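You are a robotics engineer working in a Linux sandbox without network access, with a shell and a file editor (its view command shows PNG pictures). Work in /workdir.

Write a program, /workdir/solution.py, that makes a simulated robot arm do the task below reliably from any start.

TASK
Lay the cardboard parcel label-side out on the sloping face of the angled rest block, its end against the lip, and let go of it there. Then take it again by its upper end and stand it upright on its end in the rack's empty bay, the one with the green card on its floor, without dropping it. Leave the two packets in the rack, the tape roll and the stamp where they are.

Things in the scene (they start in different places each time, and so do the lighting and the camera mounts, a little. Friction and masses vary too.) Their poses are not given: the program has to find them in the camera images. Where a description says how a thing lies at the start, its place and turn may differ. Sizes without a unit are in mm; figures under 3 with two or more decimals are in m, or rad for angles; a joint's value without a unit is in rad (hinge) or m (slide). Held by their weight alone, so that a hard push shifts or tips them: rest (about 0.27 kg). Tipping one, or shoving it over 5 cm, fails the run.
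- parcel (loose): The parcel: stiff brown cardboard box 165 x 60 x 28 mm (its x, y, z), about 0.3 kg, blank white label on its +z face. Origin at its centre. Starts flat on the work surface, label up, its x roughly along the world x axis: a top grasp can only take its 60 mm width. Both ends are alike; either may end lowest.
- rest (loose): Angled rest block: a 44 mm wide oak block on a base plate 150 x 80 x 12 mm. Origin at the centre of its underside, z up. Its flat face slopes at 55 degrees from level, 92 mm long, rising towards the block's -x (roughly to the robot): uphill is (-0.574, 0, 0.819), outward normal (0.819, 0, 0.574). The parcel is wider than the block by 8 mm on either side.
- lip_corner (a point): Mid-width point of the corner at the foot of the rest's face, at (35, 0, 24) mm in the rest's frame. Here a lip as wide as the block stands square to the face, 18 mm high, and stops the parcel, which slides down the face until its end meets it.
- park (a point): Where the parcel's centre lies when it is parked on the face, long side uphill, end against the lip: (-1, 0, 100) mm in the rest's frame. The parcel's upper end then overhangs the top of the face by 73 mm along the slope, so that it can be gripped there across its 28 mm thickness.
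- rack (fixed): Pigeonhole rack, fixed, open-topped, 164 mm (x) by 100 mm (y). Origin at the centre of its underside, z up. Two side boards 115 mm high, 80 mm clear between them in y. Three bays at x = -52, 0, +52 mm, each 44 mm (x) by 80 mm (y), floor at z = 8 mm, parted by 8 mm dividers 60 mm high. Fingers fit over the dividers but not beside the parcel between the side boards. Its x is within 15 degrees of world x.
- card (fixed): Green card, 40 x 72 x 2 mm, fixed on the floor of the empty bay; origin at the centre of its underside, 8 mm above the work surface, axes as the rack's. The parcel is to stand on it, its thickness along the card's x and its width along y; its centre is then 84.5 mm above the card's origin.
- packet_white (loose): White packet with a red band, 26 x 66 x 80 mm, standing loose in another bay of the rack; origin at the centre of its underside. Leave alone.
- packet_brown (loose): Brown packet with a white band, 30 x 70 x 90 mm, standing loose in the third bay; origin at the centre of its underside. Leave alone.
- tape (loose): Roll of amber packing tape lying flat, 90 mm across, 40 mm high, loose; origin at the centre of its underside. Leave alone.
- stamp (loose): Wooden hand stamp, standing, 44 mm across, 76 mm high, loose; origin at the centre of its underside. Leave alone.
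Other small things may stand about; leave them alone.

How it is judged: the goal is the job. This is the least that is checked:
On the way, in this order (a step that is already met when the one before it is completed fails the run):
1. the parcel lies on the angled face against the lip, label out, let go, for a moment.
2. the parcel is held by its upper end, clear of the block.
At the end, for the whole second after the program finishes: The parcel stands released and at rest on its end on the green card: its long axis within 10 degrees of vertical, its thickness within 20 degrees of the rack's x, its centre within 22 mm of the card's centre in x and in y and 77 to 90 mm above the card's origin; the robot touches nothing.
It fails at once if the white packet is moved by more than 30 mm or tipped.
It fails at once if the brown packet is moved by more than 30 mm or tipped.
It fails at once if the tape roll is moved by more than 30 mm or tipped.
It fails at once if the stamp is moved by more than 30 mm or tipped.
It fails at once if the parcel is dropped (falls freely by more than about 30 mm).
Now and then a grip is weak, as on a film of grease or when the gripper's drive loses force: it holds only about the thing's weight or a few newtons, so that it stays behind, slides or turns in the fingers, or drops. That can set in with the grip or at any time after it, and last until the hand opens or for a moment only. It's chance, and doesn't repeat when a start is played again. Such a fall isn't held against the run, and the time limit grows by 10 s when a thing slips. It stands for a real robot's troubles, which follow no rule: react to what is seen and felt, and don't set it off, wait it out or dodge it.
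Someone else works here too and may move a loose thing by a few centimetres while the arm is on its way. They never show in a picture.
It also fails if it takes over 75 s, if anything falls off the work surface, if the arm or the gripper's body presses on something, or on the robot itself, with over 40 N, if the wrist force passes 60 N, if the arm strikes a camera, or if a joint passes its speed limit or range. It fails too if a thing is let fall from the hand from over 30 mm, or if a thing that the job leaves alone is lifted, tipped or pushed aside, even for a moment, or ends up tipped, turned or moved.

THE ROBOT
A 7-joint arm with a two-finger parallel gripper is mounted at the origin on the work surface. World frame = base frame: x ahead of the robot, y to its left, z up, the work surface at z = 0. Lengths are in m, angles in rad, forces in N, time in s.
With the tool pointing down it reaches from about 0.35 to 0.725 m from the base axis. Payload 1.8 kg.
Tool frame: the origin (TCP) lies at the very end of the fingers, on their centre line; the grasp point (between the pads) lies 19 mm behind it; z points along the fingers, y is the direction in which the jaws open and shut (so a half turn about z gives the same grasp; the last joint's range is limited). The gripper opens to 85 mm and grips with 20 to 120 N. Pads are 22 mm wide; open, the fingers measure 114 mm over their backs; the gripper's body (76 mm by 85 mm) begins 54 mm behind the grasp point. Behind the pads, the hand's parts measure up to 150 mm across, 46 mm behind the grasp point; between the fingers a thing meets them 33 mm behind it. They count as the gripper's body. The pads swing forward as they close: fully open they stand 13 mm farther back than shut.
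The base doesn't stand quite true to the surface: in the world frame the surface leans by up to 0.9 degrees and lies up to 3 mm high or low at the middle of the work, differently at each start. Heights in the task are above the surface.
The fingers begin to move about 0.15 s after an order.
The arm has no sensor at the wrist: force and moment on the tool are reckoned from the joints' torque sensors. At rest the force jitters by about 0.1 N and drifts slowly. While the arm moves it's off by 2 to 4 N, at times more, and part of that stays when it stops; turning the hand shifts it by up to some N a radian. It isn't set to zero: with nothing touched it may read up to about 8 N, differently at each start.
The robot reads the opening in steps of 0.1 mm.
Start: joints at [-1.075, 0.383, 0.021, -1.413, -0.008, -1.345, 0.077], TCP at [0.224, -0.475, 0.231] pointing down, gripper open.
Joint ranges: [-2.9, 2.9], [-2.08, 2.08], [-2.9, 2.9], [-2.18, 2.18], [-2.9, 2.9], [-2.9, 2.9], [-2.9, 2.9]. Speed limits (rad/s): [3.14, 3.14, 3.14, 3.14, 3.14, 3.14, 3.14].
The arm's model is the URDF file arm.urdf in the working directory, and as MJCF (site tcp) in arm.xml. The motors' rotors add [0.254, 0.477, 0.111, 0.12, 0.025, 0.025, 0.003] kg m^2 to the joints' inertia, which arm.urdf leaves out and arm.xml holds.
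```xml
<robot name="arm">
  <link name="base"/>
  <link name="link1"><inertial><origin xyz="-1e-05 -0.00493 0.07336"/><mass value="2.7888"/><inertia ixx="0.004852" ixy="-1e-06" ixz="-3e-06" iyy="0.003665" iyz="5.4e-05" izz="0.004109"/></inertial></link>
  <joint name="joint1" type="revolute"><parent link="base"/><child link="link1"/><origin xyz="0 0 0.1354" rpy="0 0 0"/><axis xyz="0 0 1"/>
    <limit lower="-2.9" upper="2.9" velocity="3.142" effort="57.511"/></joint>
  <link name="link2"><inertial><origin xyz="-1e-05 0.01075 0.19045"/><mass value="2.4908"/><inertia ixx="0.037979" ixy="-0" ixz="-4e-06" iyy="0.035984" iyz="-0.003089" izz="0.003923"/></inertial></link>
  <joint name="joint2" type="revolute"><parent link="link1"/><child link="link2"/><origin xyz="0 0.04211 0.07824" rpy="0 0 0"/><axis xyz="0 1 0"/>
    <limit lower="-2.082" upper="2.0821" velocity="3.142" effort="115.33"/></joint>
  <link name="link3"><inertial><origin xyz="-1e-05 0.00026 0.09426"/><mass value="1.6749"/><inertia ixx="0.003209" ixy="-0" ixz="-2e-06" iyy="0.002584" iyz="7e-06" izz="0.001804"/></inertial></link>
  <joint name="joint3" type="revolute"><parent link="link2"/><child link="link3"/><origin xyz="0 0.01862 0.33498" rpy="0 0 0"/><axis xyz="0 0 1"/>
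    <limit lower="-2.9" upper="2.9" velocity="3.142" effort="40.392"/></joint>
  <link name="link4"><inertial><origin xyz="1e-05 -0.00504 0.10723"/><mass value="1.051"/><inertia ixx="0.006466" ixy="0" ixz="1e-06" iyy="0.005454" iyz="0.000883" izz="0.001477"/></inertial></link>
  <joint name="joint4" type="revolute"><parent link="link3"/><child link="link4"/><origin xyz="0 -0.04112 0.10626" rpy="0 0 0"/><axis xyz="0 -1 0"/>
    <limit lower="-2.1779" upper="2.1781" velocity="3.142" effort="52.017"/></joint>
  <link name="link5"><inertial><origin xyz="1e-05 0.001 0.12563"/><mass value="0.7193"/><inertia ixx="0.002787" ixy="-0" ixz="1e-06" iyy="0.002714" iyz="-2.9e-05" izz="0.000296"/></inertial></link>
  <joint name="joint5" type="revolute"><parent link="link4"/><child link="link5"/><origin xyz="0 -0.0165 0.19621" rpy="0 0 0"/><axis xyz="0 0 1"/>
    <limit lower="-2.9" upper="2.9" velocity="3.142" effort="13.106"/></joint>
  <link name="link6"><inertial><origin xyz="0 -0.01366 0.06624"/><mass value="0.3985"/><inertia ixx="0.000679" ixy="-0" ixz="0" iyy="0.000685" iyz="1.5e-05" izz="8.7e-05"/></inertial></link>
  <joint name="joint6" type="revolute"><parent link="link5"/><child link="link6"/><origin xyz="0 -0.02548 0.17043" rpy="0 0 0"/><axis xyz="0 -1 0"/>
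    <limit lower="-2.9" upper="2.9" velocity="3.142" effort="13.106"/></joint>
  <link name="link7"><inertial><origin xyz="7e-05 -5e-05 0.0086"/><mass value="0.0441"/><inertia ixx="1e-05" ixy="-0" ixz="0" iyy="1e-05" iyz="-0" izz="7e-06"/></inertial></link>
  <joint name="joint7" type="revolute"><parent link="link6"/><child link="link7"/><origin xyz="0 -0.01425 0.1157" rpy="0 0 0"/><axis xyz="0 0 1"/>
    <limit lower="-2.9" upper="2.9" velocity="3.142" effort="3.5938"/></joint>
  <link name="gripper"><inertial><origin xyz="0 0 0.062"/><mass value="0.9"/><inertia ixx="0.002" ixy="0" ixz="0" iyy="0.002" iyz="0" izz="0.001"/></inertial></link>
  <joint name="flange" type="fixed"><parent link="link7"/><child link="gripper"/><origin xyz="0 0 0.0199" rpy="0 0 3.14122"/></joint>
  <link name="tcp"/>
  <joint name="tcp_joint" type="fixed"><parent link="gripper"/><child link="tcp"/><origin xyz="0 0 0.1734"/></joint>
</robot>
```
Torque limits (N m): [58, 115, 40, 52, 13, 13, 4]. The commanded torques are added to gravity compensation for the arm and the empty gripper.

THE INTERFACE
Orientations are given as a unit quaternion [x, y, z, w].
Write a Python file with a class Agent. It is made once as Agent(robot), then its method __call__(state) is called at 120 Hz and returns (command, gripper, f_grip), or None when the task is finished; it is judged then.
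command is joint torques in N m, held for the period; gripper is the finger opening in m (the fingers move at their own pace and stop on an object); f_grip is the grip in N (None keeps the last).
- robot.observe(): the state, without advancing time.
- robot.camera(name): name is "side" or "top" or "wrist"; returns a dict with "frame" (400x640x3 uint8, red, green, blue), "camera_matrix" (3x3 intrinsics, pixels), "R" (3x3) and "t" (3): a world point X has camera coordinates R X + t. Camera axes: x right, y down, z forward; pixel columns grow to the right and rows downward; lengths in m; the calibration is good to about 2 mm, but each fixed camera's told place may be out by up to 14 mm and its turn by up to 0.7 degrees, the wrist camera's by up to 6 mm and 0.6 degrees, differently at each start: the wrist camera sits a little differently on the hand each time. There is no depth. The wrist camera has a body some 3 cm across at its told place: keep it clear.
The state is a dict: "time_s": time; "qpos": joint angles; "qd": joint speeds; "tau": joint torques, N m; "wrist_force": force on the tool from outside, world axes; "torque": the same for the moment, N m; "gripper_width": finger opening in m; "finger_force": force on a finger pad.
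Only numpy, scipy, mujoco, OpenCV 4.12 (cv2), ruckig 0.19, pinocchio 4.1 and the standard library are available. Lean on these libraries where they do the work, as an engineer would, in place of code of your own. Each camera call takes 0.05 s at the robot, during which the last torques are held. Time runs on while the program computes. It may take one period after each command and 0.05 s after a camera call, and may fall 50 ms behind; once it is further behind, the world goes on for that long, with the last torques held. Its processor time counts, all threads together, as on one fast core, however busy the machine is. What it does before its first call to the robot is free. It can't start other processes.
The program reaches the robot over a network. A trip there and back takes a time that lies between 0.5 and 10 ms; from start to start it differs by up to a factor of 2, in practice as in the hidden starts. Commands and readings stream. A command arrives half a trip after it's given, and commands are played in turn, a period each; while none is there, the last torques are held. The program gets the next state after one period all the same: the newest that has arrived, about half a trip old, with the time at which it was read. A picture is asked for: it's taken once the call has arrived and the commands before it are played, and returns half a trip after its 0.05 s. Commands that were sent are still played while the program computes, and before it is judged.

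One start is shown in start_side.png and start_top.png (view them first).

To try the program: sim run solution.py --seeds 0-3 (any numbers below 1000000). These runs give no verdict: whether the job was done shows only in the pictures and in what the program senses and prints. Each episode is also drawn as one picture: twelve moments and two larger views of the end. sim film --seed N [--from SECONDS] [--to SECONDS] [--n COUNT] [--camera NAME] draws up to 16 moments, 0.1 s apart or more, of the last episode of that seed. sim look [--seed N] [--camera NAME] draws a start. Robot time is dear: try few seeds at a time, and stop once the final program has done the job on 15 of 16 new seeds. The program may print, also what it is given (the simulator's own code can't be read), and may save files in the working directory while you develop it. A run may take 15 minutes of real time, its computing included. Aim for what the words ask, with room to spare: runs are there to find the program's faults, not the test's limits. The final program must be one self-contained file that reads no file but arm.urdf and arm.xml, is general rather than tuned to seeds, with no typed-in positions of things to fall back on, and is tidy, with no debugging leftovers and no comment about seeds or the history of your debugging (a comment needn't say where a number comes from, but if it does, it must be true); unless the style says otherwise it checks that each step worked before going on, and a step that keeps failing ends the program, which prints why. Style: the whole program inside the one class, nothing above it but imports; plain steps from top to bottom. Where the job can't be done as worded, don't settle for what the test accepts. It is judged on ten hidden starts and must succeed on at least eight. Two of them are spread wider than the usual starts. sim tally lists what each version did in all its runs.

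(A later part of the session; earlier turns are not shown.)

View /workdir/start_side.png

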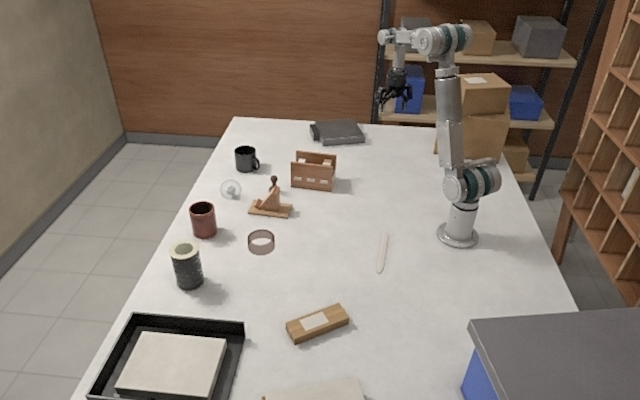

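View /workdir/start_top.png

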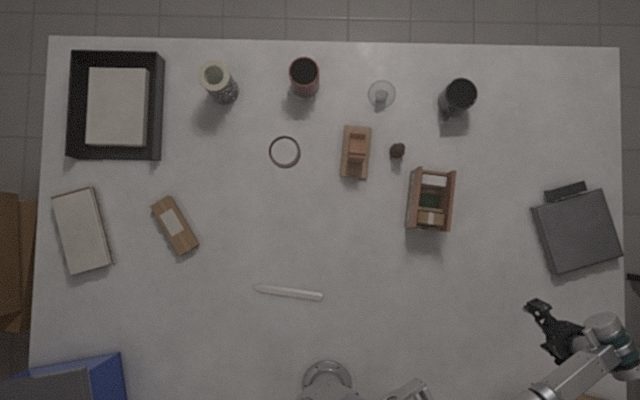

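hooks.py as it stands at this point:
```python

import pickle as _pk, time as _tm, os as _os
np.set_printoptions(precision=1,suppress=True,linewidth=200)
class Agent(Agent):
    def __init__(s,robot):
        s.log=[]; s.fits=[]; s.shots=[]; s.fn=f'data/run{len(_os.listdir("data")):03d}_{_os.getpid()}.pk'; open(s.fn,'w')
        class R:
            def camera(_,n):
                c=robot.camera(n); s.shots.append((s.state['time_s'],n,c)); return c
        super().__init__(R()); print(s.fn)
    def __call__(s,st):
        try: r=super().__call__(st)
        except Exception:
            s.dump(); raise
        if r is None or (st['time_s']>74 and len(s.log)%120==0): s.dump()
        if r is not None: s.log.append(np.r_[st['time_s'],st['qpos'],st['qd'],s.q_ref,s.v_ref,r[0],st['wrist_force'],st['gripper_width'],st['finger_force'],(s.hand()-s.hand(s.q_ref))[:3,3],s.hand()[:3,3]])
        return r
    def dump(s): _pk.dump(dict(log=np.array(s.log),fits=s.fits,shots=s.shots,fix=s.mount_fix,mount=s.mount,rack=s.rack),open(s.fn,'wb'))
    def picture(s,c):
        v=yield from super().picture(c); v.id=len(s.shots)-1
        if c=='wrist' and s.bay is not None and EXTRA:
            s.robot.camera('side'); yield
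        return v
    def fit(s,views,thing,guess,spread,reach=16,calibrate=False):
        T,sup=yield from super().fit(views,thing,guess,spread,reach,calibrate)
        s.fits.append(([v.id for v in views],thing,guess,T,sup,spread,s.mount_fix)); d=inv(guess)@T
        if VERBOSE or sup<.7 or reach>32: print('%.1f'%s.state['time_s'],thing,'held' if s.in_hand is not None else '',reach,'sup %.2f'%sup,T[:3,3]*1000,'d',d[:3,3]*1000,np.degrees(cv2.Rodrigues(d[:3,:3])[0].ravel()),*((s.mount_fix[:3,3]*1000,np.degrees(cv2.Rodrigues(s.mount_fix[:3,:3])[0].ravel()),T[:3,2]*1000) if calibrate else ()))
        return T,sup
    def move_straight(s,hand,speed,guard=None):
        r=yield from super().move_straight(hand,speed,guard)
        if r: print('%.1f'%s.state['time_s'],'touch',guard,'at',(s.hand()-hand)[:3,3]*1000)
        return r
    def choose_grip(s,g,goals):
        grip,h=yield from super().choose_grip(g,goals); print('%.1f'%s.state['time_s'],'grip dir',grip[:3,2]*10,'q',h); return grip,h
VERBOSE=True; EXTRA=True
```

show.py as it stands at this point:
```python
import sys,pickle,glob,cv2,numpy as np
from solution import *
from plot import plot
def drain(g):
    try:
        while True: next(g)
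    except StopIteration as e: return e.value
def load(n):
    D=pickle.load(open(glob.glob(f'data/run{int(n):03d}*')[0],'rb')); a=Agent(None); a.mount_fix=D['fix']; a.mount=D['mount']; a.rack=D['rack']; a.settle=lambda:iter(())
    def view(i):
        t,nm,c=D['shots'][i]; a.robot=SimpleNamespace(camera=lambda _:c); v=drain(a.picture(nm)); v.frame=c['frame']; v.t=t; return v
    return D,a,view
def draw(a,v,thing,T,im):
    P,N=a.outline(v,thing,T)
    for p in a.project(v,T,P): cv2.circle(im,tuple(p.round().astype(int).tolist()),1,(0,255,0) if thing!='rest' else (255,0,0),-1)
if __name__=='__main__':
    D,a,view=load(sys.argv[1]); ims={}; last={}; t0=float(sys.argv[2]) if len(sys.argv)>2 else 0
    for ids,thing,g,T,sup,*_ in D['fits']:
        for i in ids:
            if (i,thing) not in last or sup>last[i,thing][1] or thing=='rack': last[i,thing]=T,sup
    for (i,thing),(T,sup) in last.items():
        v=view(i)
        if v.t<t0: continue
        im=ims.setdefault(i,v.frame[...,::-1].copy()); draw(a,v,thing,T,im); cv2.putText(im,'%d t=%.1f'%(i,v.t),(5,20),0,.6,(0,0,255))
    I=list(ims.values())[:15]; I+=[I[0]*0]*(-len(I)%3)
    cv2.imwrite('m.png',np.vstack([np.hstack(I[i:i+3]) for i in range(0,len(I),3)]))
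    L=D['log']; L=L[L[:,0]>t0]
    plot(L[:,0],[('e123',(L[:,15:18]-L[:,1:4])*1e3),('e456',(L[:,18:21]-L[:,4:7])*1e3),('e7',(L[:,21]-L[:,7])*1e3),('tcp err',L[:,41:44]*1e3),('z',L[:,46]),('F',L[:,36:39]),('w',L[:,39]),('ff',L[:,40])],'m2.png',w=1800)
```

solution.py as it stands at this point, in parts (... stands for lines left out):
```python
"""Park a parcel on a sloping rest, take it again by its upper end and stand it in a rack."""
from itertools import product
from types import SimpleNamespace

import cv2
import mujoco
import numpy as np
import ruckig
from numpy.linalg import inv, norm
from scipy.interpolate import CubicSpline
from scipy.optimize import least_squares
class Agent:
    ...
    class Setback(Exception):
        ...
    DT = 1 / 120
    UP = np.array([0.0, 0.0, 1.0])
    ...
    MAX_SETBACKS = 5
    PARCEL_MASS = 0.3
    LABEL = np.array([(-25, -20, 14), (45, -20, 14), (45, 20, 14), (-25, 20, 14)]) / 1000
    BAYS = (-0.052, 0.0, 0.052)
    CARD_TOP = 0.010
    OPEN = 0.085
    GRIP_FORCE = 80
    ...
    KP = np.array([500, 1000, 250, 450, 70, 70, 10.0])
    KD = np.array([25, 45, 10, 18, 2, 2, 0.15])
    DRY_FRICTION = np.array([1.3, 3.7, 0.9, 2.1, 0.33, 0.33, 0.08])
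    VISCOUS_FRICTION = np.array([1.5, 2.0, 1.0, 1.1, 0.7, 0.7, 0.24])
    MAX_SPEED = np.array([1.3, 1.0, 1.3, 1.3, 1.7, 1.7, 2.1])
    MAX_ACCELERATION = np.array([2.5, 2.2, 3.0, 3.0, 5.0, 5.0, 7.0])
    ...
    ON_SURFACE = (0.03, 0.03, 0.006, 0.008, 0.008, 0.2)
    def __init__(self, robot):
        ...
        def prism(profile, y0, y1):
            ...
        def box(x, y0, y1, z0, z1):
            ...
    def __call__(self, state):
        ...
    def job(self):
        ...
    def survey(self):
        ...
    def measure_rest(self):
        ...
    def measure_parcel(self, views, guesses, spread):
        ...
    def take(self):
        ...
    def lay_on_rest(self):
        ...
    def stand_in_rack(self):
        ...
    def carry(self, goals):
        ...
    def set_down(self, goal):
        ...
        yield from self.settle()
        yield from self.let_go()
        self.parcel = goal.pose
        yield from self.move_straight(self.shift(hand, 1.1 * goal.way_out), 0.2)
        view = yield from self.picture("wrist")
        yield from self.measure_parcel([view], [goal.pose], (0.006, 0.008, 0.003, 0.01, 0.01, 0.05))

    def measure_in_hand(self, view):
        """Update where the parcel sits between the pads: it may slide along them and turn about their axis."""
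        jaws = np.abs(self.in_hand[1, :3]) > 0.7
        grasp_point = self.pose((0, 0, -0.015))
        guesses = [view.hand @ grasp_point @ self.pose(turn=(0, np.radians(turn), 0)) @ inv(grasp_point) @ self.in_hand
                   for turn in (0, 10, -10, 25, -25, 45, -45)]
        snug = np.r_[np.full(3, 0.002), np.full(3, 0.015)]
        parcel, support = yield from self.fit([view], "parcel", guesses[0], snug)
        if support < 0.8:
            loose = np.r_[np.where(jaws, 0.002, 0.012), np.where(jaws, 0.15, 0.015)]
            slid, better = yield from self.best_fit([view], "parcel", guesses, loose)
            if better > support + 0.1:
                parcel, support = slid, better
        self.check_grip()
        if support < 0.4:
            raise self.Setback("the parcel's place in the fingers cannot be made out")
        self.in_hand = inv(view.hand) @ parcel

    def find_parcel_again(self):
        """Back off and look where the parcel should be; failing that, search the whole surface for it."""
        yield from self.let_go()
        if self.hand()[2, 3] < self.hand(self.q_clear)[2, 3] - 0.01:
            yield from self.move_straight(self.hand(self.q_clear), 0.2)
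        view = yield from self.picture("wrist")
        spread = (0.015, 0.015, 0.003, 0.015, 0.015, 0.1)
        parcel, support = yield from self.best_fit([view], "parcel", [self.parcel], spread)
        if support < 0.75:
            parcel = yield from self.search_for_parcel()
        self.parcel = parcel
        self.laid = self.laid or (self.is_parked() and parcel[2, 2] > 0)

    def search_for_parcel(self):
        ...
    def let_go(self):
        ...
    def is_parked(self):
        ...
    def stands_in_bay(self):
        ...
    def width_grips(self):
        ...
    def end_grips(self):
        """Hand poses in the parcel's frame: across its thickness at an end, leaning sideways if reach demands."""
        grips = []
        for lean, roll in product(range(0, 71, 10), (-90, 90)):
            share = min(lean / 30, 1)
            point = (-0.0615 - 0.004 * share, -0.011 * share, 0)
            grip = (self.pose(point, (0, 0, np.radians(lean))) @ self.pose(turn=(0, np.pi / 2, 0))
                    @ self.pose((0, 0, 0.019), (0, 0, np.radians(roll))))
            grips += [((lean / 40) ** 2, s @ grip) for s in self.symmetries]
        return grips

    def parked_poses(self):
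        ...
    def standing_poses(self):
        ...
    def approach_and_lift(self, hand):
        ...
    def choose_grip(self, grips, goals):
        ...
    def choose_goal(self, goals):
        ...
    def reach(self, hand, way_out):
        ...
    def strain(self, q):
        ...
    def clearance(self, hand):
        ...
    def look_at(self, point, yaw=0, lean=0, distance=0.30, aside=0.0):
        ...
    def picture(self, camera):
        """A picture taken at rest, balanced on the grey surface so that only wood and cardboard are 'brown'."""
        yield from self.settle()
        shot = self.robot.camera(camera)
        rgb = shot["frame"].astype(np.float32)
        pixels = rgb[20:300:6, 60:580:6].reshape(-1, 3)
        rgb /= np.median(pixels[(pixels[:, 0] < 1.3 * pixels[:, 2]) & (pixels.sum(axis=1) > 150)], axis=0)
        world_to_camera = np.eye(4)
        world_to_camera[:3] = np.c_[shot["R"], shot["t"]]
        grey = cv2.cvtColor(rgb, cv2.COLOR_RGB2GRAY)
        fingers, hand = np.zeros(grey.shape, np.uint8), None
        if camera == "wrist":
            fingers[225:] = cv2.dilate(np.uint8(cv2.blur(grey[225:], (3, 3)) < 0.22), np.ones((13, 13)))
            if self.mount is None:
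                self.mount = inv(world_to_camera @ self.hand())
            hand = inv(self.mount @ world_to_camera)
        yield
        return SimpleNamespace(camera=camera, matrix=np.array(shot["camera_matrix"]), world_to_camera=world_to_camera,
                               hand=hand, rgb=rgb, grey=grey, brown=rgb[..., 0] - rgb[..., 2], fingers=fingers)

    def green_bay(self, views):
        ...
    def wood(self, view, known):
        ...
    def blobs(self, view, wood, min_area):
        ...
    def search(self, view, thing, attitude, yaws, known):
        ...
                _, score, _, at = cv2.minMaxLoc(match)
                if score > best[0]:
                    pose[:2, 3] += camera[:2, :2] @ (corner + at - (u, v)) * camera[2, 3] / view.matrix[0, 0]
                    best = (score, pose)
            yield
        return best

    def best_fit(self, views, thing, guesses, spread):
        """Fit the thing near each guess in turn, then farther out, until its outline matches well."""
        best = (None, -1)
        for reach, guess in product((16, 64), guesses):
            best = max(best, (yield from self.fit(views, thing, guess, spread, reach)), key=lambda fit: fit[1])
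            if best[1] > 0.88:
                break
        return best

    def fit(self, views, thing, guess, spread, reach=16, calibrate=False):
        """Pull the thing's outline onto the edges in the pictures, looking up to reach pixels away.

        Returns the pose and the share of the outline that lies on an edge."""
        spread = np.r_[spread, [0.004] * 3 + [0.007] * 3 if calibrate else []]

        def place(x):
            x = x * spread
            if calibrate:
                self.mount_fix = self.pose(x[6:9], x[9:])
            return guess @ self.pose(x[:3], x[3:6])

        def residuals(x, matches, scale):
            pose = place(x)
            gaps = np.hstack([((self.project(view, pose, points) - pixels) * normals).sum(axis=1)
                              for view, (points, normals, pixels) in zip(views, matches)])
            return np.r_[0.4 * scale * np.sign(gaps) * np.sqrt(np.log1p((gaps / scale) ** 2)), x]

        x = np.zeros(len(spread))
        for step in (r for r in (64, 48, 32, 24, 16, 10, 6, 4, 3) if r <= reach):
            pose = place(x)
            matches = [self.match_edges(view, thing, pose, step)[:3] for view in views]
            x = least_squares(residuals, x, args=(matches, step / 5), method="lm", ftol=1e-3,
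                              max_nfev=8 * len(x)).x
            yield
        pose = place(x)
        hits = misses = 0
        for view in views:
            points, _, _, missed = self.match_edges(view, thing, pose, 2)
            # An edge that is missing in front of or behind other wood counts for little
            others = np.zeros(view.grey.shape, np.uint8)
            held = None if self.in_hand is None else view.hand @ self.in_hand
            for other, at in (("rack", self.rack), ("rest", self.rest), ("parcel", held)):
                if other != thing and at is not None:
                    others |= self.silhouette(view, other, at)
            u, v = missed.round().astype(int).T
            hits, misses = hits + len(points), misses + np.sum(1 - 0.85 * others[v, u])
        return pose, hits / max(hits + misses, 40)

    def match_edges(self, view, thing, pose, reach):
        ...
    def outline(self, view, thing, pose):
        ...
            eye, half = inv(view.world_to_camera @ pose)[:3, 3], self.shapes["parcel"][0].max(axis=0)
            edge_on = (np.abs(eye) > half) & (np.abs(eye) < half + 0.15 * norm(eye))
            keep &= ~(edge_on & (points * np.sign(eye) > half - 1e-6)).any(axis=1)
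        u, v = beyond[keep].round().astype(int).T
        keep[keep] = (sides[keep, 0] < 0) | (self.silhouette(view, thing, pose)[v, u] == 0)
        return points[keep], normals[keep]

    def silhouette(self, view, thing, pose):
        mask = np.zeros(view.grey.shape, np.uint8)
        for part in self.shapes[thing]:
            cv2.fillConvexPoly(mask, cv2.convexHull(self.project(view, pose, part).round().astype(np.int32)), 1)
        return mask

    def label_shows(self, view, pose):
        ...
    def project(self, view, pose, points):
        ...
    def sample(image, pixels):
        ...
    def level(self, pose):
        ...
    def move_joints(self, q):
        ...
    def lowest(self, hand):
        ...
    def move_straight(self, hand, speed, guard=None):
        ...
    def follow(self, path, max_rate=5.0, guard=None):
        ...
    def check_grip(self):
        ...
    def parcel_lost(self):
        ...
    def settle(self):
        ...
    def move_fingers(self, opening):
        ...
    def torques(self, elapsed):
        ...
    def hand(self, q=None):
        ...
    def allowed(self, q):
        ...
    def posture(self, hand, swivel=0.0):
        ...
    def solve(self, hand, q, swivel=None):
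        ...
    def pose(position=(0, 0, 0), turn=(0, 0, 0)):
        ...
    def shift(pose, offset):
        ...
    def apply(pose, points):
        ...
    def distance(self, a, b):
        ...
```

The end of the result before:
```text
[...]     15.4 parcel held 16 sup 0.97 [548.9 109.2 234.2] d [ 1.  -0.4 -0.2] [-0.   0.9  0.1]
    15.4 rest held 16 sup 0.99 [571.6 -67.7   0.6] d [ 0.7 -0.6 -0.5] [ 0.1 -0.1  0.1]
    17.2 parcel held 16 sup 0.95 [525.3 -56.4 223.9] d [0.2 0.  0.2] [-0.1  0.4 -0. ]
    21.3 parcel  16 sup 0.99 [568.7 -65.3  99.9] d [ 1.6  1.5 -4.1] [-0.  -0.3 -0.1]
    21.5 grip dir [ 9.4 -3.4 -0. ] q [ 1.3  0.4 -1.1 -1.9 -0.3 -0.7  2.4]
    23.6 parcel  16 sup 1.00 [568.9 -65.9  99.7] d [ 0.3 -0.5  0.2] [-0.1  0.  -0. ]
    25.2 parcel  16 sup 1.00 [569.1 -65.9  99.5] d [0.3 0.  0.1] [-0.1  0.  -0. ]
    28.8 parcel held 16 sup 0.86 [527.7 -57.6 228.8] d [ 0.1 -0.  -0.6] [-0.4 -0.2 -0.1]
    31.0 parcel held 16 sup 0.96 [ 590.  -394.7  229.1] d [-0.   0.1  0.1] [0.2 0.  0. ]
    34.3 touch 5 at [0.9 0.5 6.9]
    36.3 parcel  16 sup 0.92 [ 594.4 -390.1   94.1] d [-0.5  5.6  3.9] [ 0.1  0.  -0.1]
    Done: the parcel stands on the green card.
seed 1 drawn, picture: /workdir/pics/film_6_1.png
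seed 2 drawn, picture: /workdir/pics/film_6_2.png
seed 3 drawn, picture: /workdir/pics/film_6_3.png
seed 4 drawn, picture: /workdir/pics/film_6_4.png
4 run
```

```bash
cd /workdir; ls data; i=10; for f in data/run002_9050.pk data/run002_9046.pk data/run004_9047.pk data/run002_9049.pk; do mv $f data/run0${i}_x.pk; i=$((i+1)); done; sed -i 's/{len(_os.listdir("data")):03d}_{_os.getpid()}/{_os.getpid()}_/' hooks.py; sed -i "s/run{int(n):03d}\*/run{int(n):03d}_*/" show.py
cat > t7.py <<'E'
from show import *
out=[]
for n in (10,11,12,13):
    D,a,view=load(n); seen={}
    for ids,thing,g,T,sup,sp,_ in D['fits']:
        if thing=='parcel' and D['shots'][ids[0]][0]>26 and ids[0] not in seen: seen[ids[0]]=T
    for i in list(seen)[:2]+list(seen)[-1:]:
        v=view(i); im=v.frame[...,::-1].copy(); draw(a,v,'parcel',seen[i],im); im[v.fingers>0,0]+=60; out.append(im)
cv2.imwrite('m.png',np.vstack([np.hstack(out[i:i+3]) for i in range(0,12,3)]))
E
python3 t7.py
```

View /workdir/m.png

```text
probe0.pk
run001_7400.pk
run002_9046.pk
run002_9049.pk
run002_9050.pk
run004_9047.pk
```

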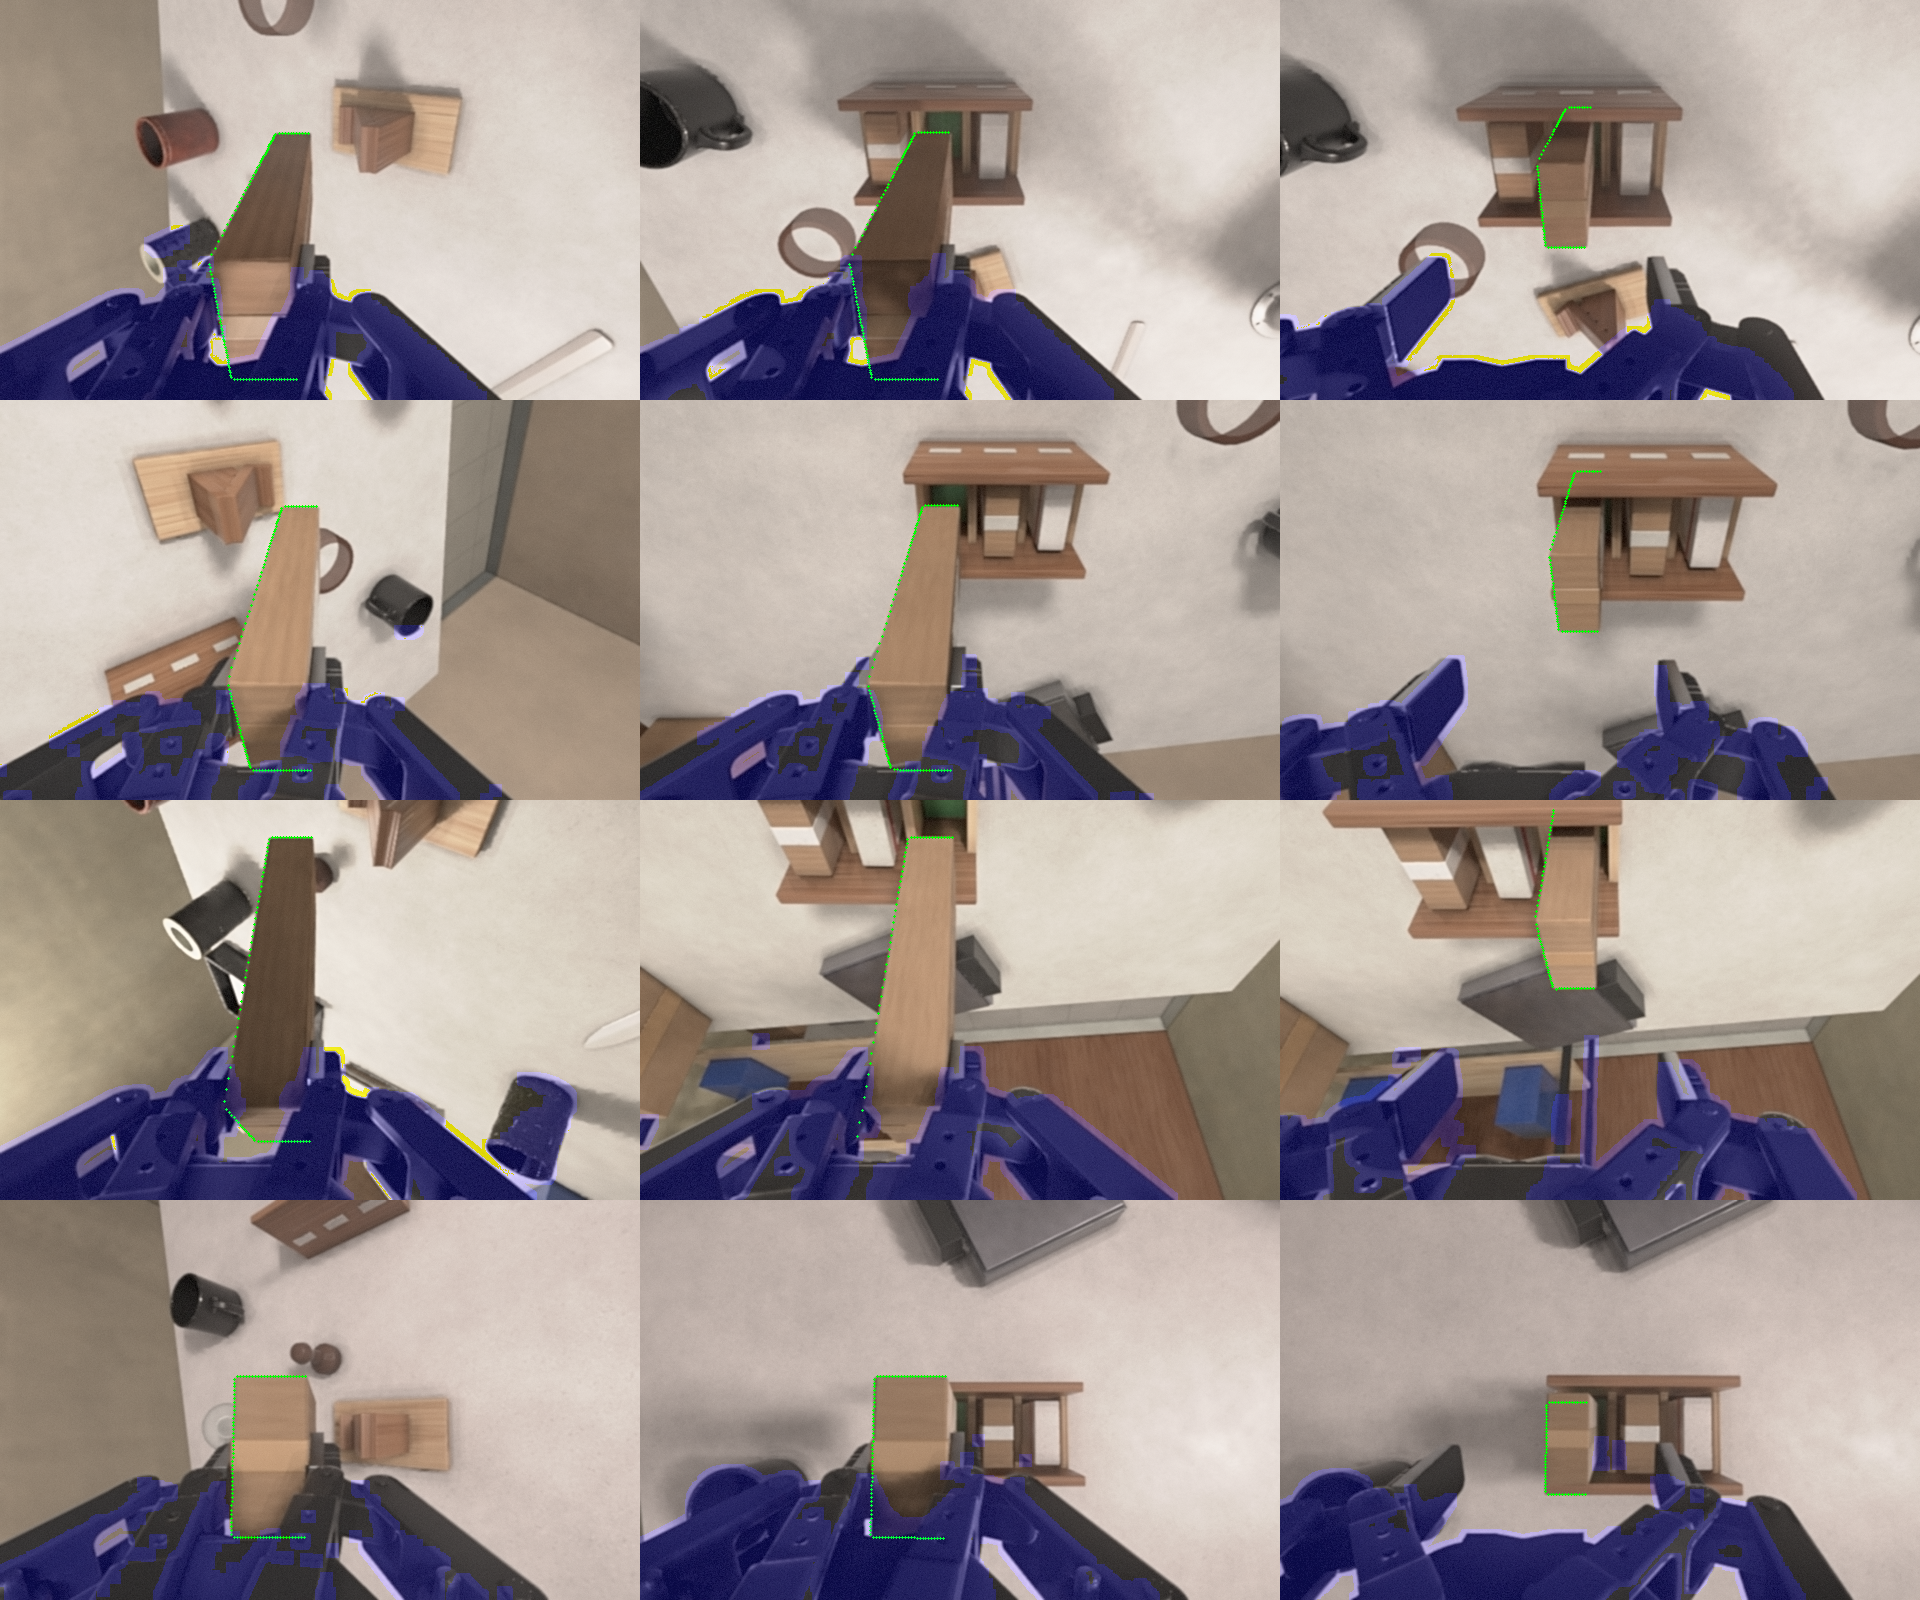

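```bash
cd /workdir; cat > ed.py <<'E'
s=open('solution.py').read()
def rep(a,b):
    global s
    assert s.count(a)==1,(s.count(a),a); s=s.replace(a,b)
def between(a,b,new):
    global s
    i=s.index(a); j=s.index(b,i); s=s[:i]+new+s[j:]
def save(): open('solution.py','w').write(s)
E
python3 - <<'E'
from ed import *
between("        hits = misses = 0","    def silhouette",'''        return pose, self.support(views, thing, pose)

    def support(self, views, thing, pose):
        """The share of the outline that lies on an edge, not counting what the other things may hide."""
        hits = misses = 0
        for view in views:
            match = self.match_edges(view, thing, pose, 2)
            others = np.zeros(view.grey.shape, np.uint8)
            held = None if self.in_hand is None else view.hand @ self.in_hand
            for other, at in (("rack", self.rack), ("rest", self.rest), ("parcel", held)):
                if other != thing and at is not None:
                    others |= self.silhouette(view, other, at)
            u, v = match.missed.round().astype(int).T
            hits, misses = hits + len(match.points), misses + np.sum(1 - 0.7 * others[v, u])
        return hits / max(hits + misses, 40)

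    def match_edges(self, view, thing, pose, reach):
        """For each point of the outline, the nearest clear edge in the picture along its normal."""
        points, normals, creased = self.outline(view, thing, pose)
        if not len(points):
            return SimpleNamespace(points=points, normals=normals, pixels=normals, missed=normals)
        pixels = self.project(view, pose, points)
        steps = np.arange(-reach - 4, reach + 5)
        lines = pixels[:, None] + steps[:, None] * normals[:, None]
        brown, grey = self.sample(view.brown, lines), self.sample(view.grey, lines)
        hidden = self.sample(view.fingers, lines)[:, 4:-4] > 0

        def peaks(slope, least):
            before, here, after = slope[:, :-2], slope[:, 1:-1], slope[:, 2:]
            is_peak = (here >= before) & (here > after) & (here > least) & ~hidden
            offset = steps[4:-4] + 0.5 * (after - before) / np.maximum(2 * here - before - after, 1e-6)
            return is_peak * np.minimum(here / least, 3) * (1 - 0.5 * np.abs(steps[4:-4]) / reach), offset

        # Brown giving way to grey or white; for the parcel, failing that, a step in brightness beside brown
        merit, offset = peaks(brown[:, 1:-5] + brown[:, 2:-4] - brown[:, 4:-2] - brown[:, 5:-1], 0.05)
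        merit *= (brown[:, 8:] < 0.45 * brown[:, :-8]) & ~creased[:, None]
        if thing == "parcel" and reach <= 10:
            shade, shade_offset = peaks(np.abs(np.log((grey[:, 2:-4] + 0.1) / (grey[:, 4:-2] + 0.1))), 0.07)
            unmatched = ~merit.any(axis=1, keepdims=True)
            merit = np.where(unmatched, shade * (brown[:, :-8] > 0.15 * grey[:, :-8]), merit)
            offset = np.where(unmatched, shade_offset, offset)
        found = merit.any(axis=1)
        shifts = np.take_along_axis(offset, merit.argmax(axis=1)[:, None], axis=1)
        return SimpleNamespace(points=points[found], normals=normals[found], pixels=(pixels + shifts * normals)[found],
                               missed=lines[~found & ~creased & ~hidden[:, reach], reach + 8])

    def outline(self, view, thing, pose):
        """Points on the thing's visible edges, image normals that point away from the brown, and which are creases."""
        def ring(corners):
            hull = cv2.convexHull(self.project(view, pose, corners).astype(np.float32), returnPoints=False)[:, 0]
            return list(zip(corners[hull], corners[np.roll(hull, -1)]))

        edges = [(a, b, "silhouette") for part in self.shapes[thing] for a, b in ring(part)]
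        if thing == "parcel":
            # A face seen edge-on blurs the silhouette, but its crease with the next face stays sharp
            corners = self.shapes["parcel"][0]
            eye, half = inv(view.world_to_camera @ pose)[:3, 3], corners.max(axis=0)
            facing = (np.abs(eye) - half) / norm(eye)

            def faces(a, b):
                return facing[(a == b) & (a * eye > 0) & (facing > 0)]

            edges = [(a, b, kind) for a, b, kind in edges if (faces(a, b) > 0.15).any()]
            edges += [(a, b, "crease") for a, b in combinations(corners, 2) if len(faces(a, b)) == 2]
            if self.label_shows(view, pose):
                edges += [(b, a, "label") for a, b in ring(self.LABEL)]

        mask, rows = self.silhouette(view, thing, pose), [np.zeros((0, 6))]
        for a, b, kind in edges:
            du, dv = np.diff(self.project(view, pose, np.array([a, b])), axis=0)[0]
            length = np.hypot(du, dv)
            if length < 8:
                continue
            points = a + np.linspace(3 / length, 1 - 3 / length, min(int(length / 3), 40))[:, None] * (b - a)
            normal = np.array([dv, -du]) / length
            beyond = (self.project(view, pose, points) + 4 * normal).round().astype(int)
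            keep = ((beyond > 8) & (beyond < np.array(mask.shape[::-1]) - 8)).all(axis=1)
            if kind == "silhouette":
                keep[keep] = mask[beyond[keep, 1], beyond[keep, 0]] == 0
            rows.append(np.c_[points, np.tile((*normal, kind == "crease"), (len(points), 1))][keep])
        rows = np.vstack(rows)
        return rows[:, :3], rows[:, 3:5], rows[:, 5] > 0

''')
rep("from itertools import product","from itertools import combinations, product")
rep('''            gaps = np.hstack([((self.project(view, pose, points) - pixels) * normals).sum(axis=1)
                              for view, (points, normals, pixels) in zip(views, matches)])''','''            gaps = np.hstack([((self.project(view, pose, match.points) - match.pixels) * match.normals).sum(axis=1)
                              for view, match in zip(views, matches)])''')
rep("pose, step)[:3] for","pose, step) for")
rep('''            fingers[225:] = cv2.dilate(np.uint8(cv2.blur(grey[225:], (3, 3)) < 0.22), np.ones((13, 13)))
''','''            shade, tint = cv2.blur(grey[225:], (5, 5)), cv2.blur(brown[225:], (5, 5))
            fingers[225:] = cv2.dilate(np.uint8((shade < 0.36) & (tint < 0.15 * shade)), np.ones((11, 11)))
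''')
rep("        grey = cv2.cvtColor(rgb, cv2.COLOR_RGB2GRAY)\n","        grey, brown = cv2.cvtColor(rgb, cv2.COLOR_RGB2GRAY), rgb[..., 0] - rgb[..., 2]\n")
rep("brown=rgb[..., 0] - rgb[..., 2], fingers","brown=brown, fingers")
rep('''            grips += [((lean / 40) ** 2, s @ grip) for s in self.symmetries]''','''            blind = grip[0, 0] < -0.01  # the camera is then above the parcel's end and sees little of its length
            grips += [((lean / 40) ** 2 + blind, s @ grip) for s in self.symmetries]''')
rep('''    def best_fit(self, views, thing, guesses, spread):''','''    def best_fit(self, views, thing, guesses, spread, reaches=(10, 64)):''')
rep("product((16, 64), guesses)","product(reaches, guesses)")
between("    def measure_in_hand","    def find_parcel_again",'''    def measure_in_hand(self, view):
        """Update where the parcel sits between the pads: it may slide along them and turn about their axis."""
        expected = view.hand @ self.in_hand
        parcel, support = yield from self.fit([view], "parcel", expected, [0.002] * 3 + [0.015] * 3, reach=6)
        if support < 0.8:
            pads = view.hand @ self.pose((0, 0, -0.015))
            guesses = [pads @ self.pose(turn=(0, np.radians(turn), 0)) @ inv(pads) @ self.shift(expected, -drop * self.UP)
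                       for turn, drop in product((0, 8, -8, 20, -20), (0, 0.012))]
            jaws = np.abs(self.in_hand[1, :3]) > 0.7
            spread = np.r_[np.where(jaws, 0.001, 0.008), np.where(jaws, 0.1, 0.008)]
            slipped, better = yield from self.best_fit([view], "parcel", guesses, spread, reaches=(24,))
            if better > support + 0.15:
                parcel, support = slipped, better
        self.check_grip()
        if support < 0.5:
            raise self.Setback("the parcel's place in the fingers cannot be made out")
        self.in_hand = inv(view.hand) @ parcel

''')
save()
E
sed -i 's/P,N=a.outline(v,thing,T)/P=a.outline(v,thing,T)[0]/' show.py
cat > t8.py <<'E'
from show import *
import time
np.set_printoptions(precision=1,suppress=True,linewidth=200)
rng=np.random.default_rng(0); out=[]
for n in map(int,sys.argv[1:]):
    D,a,view=load(n); seen={}; a.check_grip=lambda:None; ih={}
    for ids,thing,g,T,sup,sp,_ in D['fits']:
        if thing=='rest': a.rest=T
        if thing!='rack' and (ids[0],thing) not in seen: seen[ids[0],thing]=(g,T,sup,sp)
    for (i,thing),(g,T,sup,sp) in seen.items():
        v=view(i); h=inv(v.hand)@g; held=thing=='parcel' and norm(h[:3,3])<.07; a.in_hand=None
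        if not held:
            T2,s2=drain(a.best_fit([v],thing,[g],sp)); print(n,i,thing,'%.2f->%.2f'%(sup,s2),(T2-T)[:3,3]*1e3); continue
        kind=abs(h[1,1])>.7; h=ih.setdefault(kind,h); a.in_hand=h; drain(a.measure_in_hand(v)); true=a.in_hand; errs=[]; t0=time.time()
        for k in range(8):
            pads=a.pose((0,0,-.015)); p=pads@a.pose(turn=(0,np.radians(rng.uniform(-12,12)),0))@inv(pads)@a.shift(true,v.hand[2,:3]*rng.uniform(0,.015)); p[1,3]=true[1,3]
            a.in_hand=p
            try: drain(a.measure_in_hand(v)); errs.append(a.distance(a.in_hand,true)*1e3)
            except Agent.Setback: errs.append(-1)
        print(n,i,'HELD',kind,'%.2f'%a.support([v],'parcel',v.hand@true),'moved %.1f'%(a.distance(h,true)*1e3),np.array(errs),'%.2fs'%((time.time()-t0)/8))
        if kind and len([1 for (j,th) in seen if j==i])==1:
            a.in_hand=true; R,sr=drain(a.fit([v],'rest',a.rest,(.005,.005,.001,.002,.002,.02),10)); print('    rest at hover %.2f'%sr,len(a.match_edges(v,'rest',R,2).points),(R-a.rest)[:3,3]*1e3)
E
python3 t8.py 1 10 11 12 13
```

```text
1 5 rest 0.99->0.99 [0. 0. 0.]
1 6 parcel 1.00->1.00 [0.  0.  0.1]
1 8 parcel 1.00->1.00 [-0.  0.  0.]
1 10 HELD True 1.00 moved 2.4 [3.  1.9 1.4 1.6 1.6 1.3 1.3 1.4] 0.07s
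1 10 rest 1.00->1.00 [0. 0. 0.]
1 12 HELD True 0.99 moved 2.7 [1.7 2.1 2.3 1.8 1.9 1.6 1.8 1.8] 0.09s
    rest at hover 0.75 48 [0.1 1.  0.2]
1 14 parcel 0.92->1.00 [0.1 0.  0.2]
1 16 parcel 0.81->1.00 [ 0.9 -0.1  1.1]
1 18 HELD False 0.98 moved 4.3 [ 1.8  5.  11.1  1.7  5.   5.2  1.8  1.8] 0.05s
1 20 HELD False 0.99 moved 3.8 [16.  15.8 22.9  9.7 13.1  0.9  5.4  1.2] 0.05s
1 22 parcel 0.36->0.97 [-0.3  1.4  1. ]
10 5 rest 1.00->1.00 [0. 0. 0.]
10 6 parcel 1.00->1.00 [-0. -0. -0.]
10 8 parcel 1.00->1.00 [ 0.  0. -0.]
10 10 HELD True 1.00 moved 0.6 [14.7  5.   6.3  3.2  4.   2.7  3.3  0.9] 0.07s
    rest at hover 1.00 47 [ 0.2 -2.3  0.1]
10 12 HELD True 1.00 moved 72.8 [1.2 1.4 1.5 1.3 1.7 1.2 1.9 1.1] 0.08s
10 12 rest 0.94->0.94 [ 0. -0. -0.]
10 14 HELD True 1.00 moved 72.9 [1.7 1.  1.5 1.1 1.5 1.4 1.7 2.7] 0.07s
    rest at hover 0.75 51 [-0.1  1.7  0.1]
10 16 parcel 0.99->1.00 [ 0.1 -0.   0.2]
10 18 parcel 0.98->1.00 [ 0.1  0.3 -0.2]
10 20 parcel 0.99->1.00 [ 0.5  1.  -0.6]
10 22 HELD False 1.00 moved 2.5 [ 1.2  1.   1.2  1.2 10.1  1.   1.2  1.2] 0.07s
10 24 HELD False 0.99 moved 2.0 [ 1.1  9.1 21.8 14.7 22.5 30.4  9.4 20.1] 0.04s
10 26 parcel 0.55->0.96 [ 0.4  1.1 -1.3]
11 5 rest 1.00->1.00 [-0. -0.  0.]
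11 6 parcel 1.00->1.00 [0. 0. 0.]
11 8 parcel 0.98->1.00 [0. 0. 0.]
11 10 HELD True 0.99 moved 0.6 [ 2.8  3.6 12.4  3.3  3.3 17.8  0.7  0.9] 0.08s
    rest at hover 0.00 0 [0. 0. 0.]
11 12 HELD True 0.58 moved 74.3 [74.9 74.8 74.5 75.2 74.5 75.2 74.7 74.7] 0.21s
11 12 rest 0.99->0.99 [-0.  0.  0.]
11 14 HELD True 0.57 moved 69.2 [64.7 65.1 64.8 65.  65.1 64.5 64.6 64.7] 0.41s
    rest at hover 0.84 53 [1.2 1.  0.1]
11 16 parcel 0.99->1.00 [-0.   0.1 -0.1]
11 18 parcel 0.78->0.99 [ 0.2 -0.8  0.2]
11 20 parcel 0.87->1.00 [ 0.3 -0.8  0.2]
11 22 HELD False 1.00 moved 1.8 [ 0.7  0.8  1.5  0.8  0.2 10.7  9.6  0.3] 0.08s
11 24 HELD False 0.99 moved 1.7 [10.9  0.4  0.9  0.3  0.4  0.6  1.   1.1] 0.12s
11 26 parcel 0.85->0.95 [-0.6 -1.  -1.1]
12 5 rest 1.00->1.00 [-0.  0.  0.]
12 6 parcel 0.13->1.00 [-3.5 32.4  1. ]
12 8 parcel 1.00->1.00 [-0.  0. -0.]
12 10 HELD True 1.00 moved 0.7 [1.  1.3 8.1 1.8 5.1 4.1 3.9 3. ] 0.07s
    rest at hover 1.00 46 [ 0.2 -0.9 -0. ]
12 12 HELD True 1.00 moved 72.3 [1.1 0.7 0.7 0.8 1.1 4.2 0.7 1.3] 0.07s
12 12 rest 0.99->0.99 [ 0.  0. -0.]
12 14 HELD True 0.59 moved 70.7 [39.6 39.8 39.7 39.7 39.9 39.8 39.9 39.7] 0.10s
    rest at hover 0.89 56 [-0.9  0.1  0.1]
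12 16 parcel 0.99->0.79 [ 4.2 -0.2  8.6]
12 18 parcel 0.90->1.00 [ 0. -0.  0.]
12 20 parcel 0.96->1.00 [ 0.1  0.3 -0.2]
12 22 HELD False 1.00 moved 1.2 [0.2 6.8 0.1 6.9 0.1 0.1 6.8 0.3] 0.08s
12 24 HELD False 0.96 moved 0.9 [ 3.1  6.2  6.8  9.7 15.5 16.  24.7 12. ] 0.04s
12 26 HELD False 0.95 moved 0.8 [11.7 11.5  0.1  0.3 15.8  3.2 14.   7.2] 0.07s
12 28 HELD False 0.97 moved 0.9 [ 7.6  9.8 10.2  7.2  9.4  9.8  0.1  7.2] 0.12s
12 30 HELD False 0.97 moved 0.7 [18.5  7.3 18.  16.5  6.7  7.3 17.1 18.5] 0.08s
12 32 parcel 0.82->0.98 [ 0.1 -0.6 -0.3]
13 5 rest 1.00->1.00 [0. 0. 0.]
13 6 parcel 1.00->1.00 [ 0. -0. -0.]
13 8 parcel 1.00->1.00 [ 0. -0.  0.]
13 10 HELD True 1.00 moved 0.6 [6.8 4.9 2.9 8.2 2.  2.9 4.9 2.6] 0.07s
    rest at hover 0.00 0 [0. 0. 0.]
13 12 HELD True 0.54 moved 65.5 [63.8 67.7 68.6 67.7 68.5 67.6 68.5 64.1] 0.08s
13 12 rest 0.99->0.99 [-0.  0.  0.]
13 14 HELD True 0.55 moved 65.6 [65.  64.4 64.9 65.  64.7 64.  64.4 64. ] 0.67s
    rest at hover 0.71 44 [-0.1  0.9  0. ]
13 16 parcel 0.99->1.00 [ 0.3 -0.   0.7]
13 18 parcel 1.00->1.00 [ 0.1 -0.  -0. ]
13 20 parcel 1.00->1.00 [-0. -0.  0.]
13 22 HELD False 0.97 moved 1.6 [17.1 25.8 10.  13.6 17.3  4.3  5.1  4.7] 0.19s
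13 24 HELD False 0.99 moved 0.8 [17.7 10.3  3.8 18.4  9.4 13.6 21.8 10.6] 0.06s
13 26 parcel 0.92->0.94 [-0.6 -6.1 -1.2]
```

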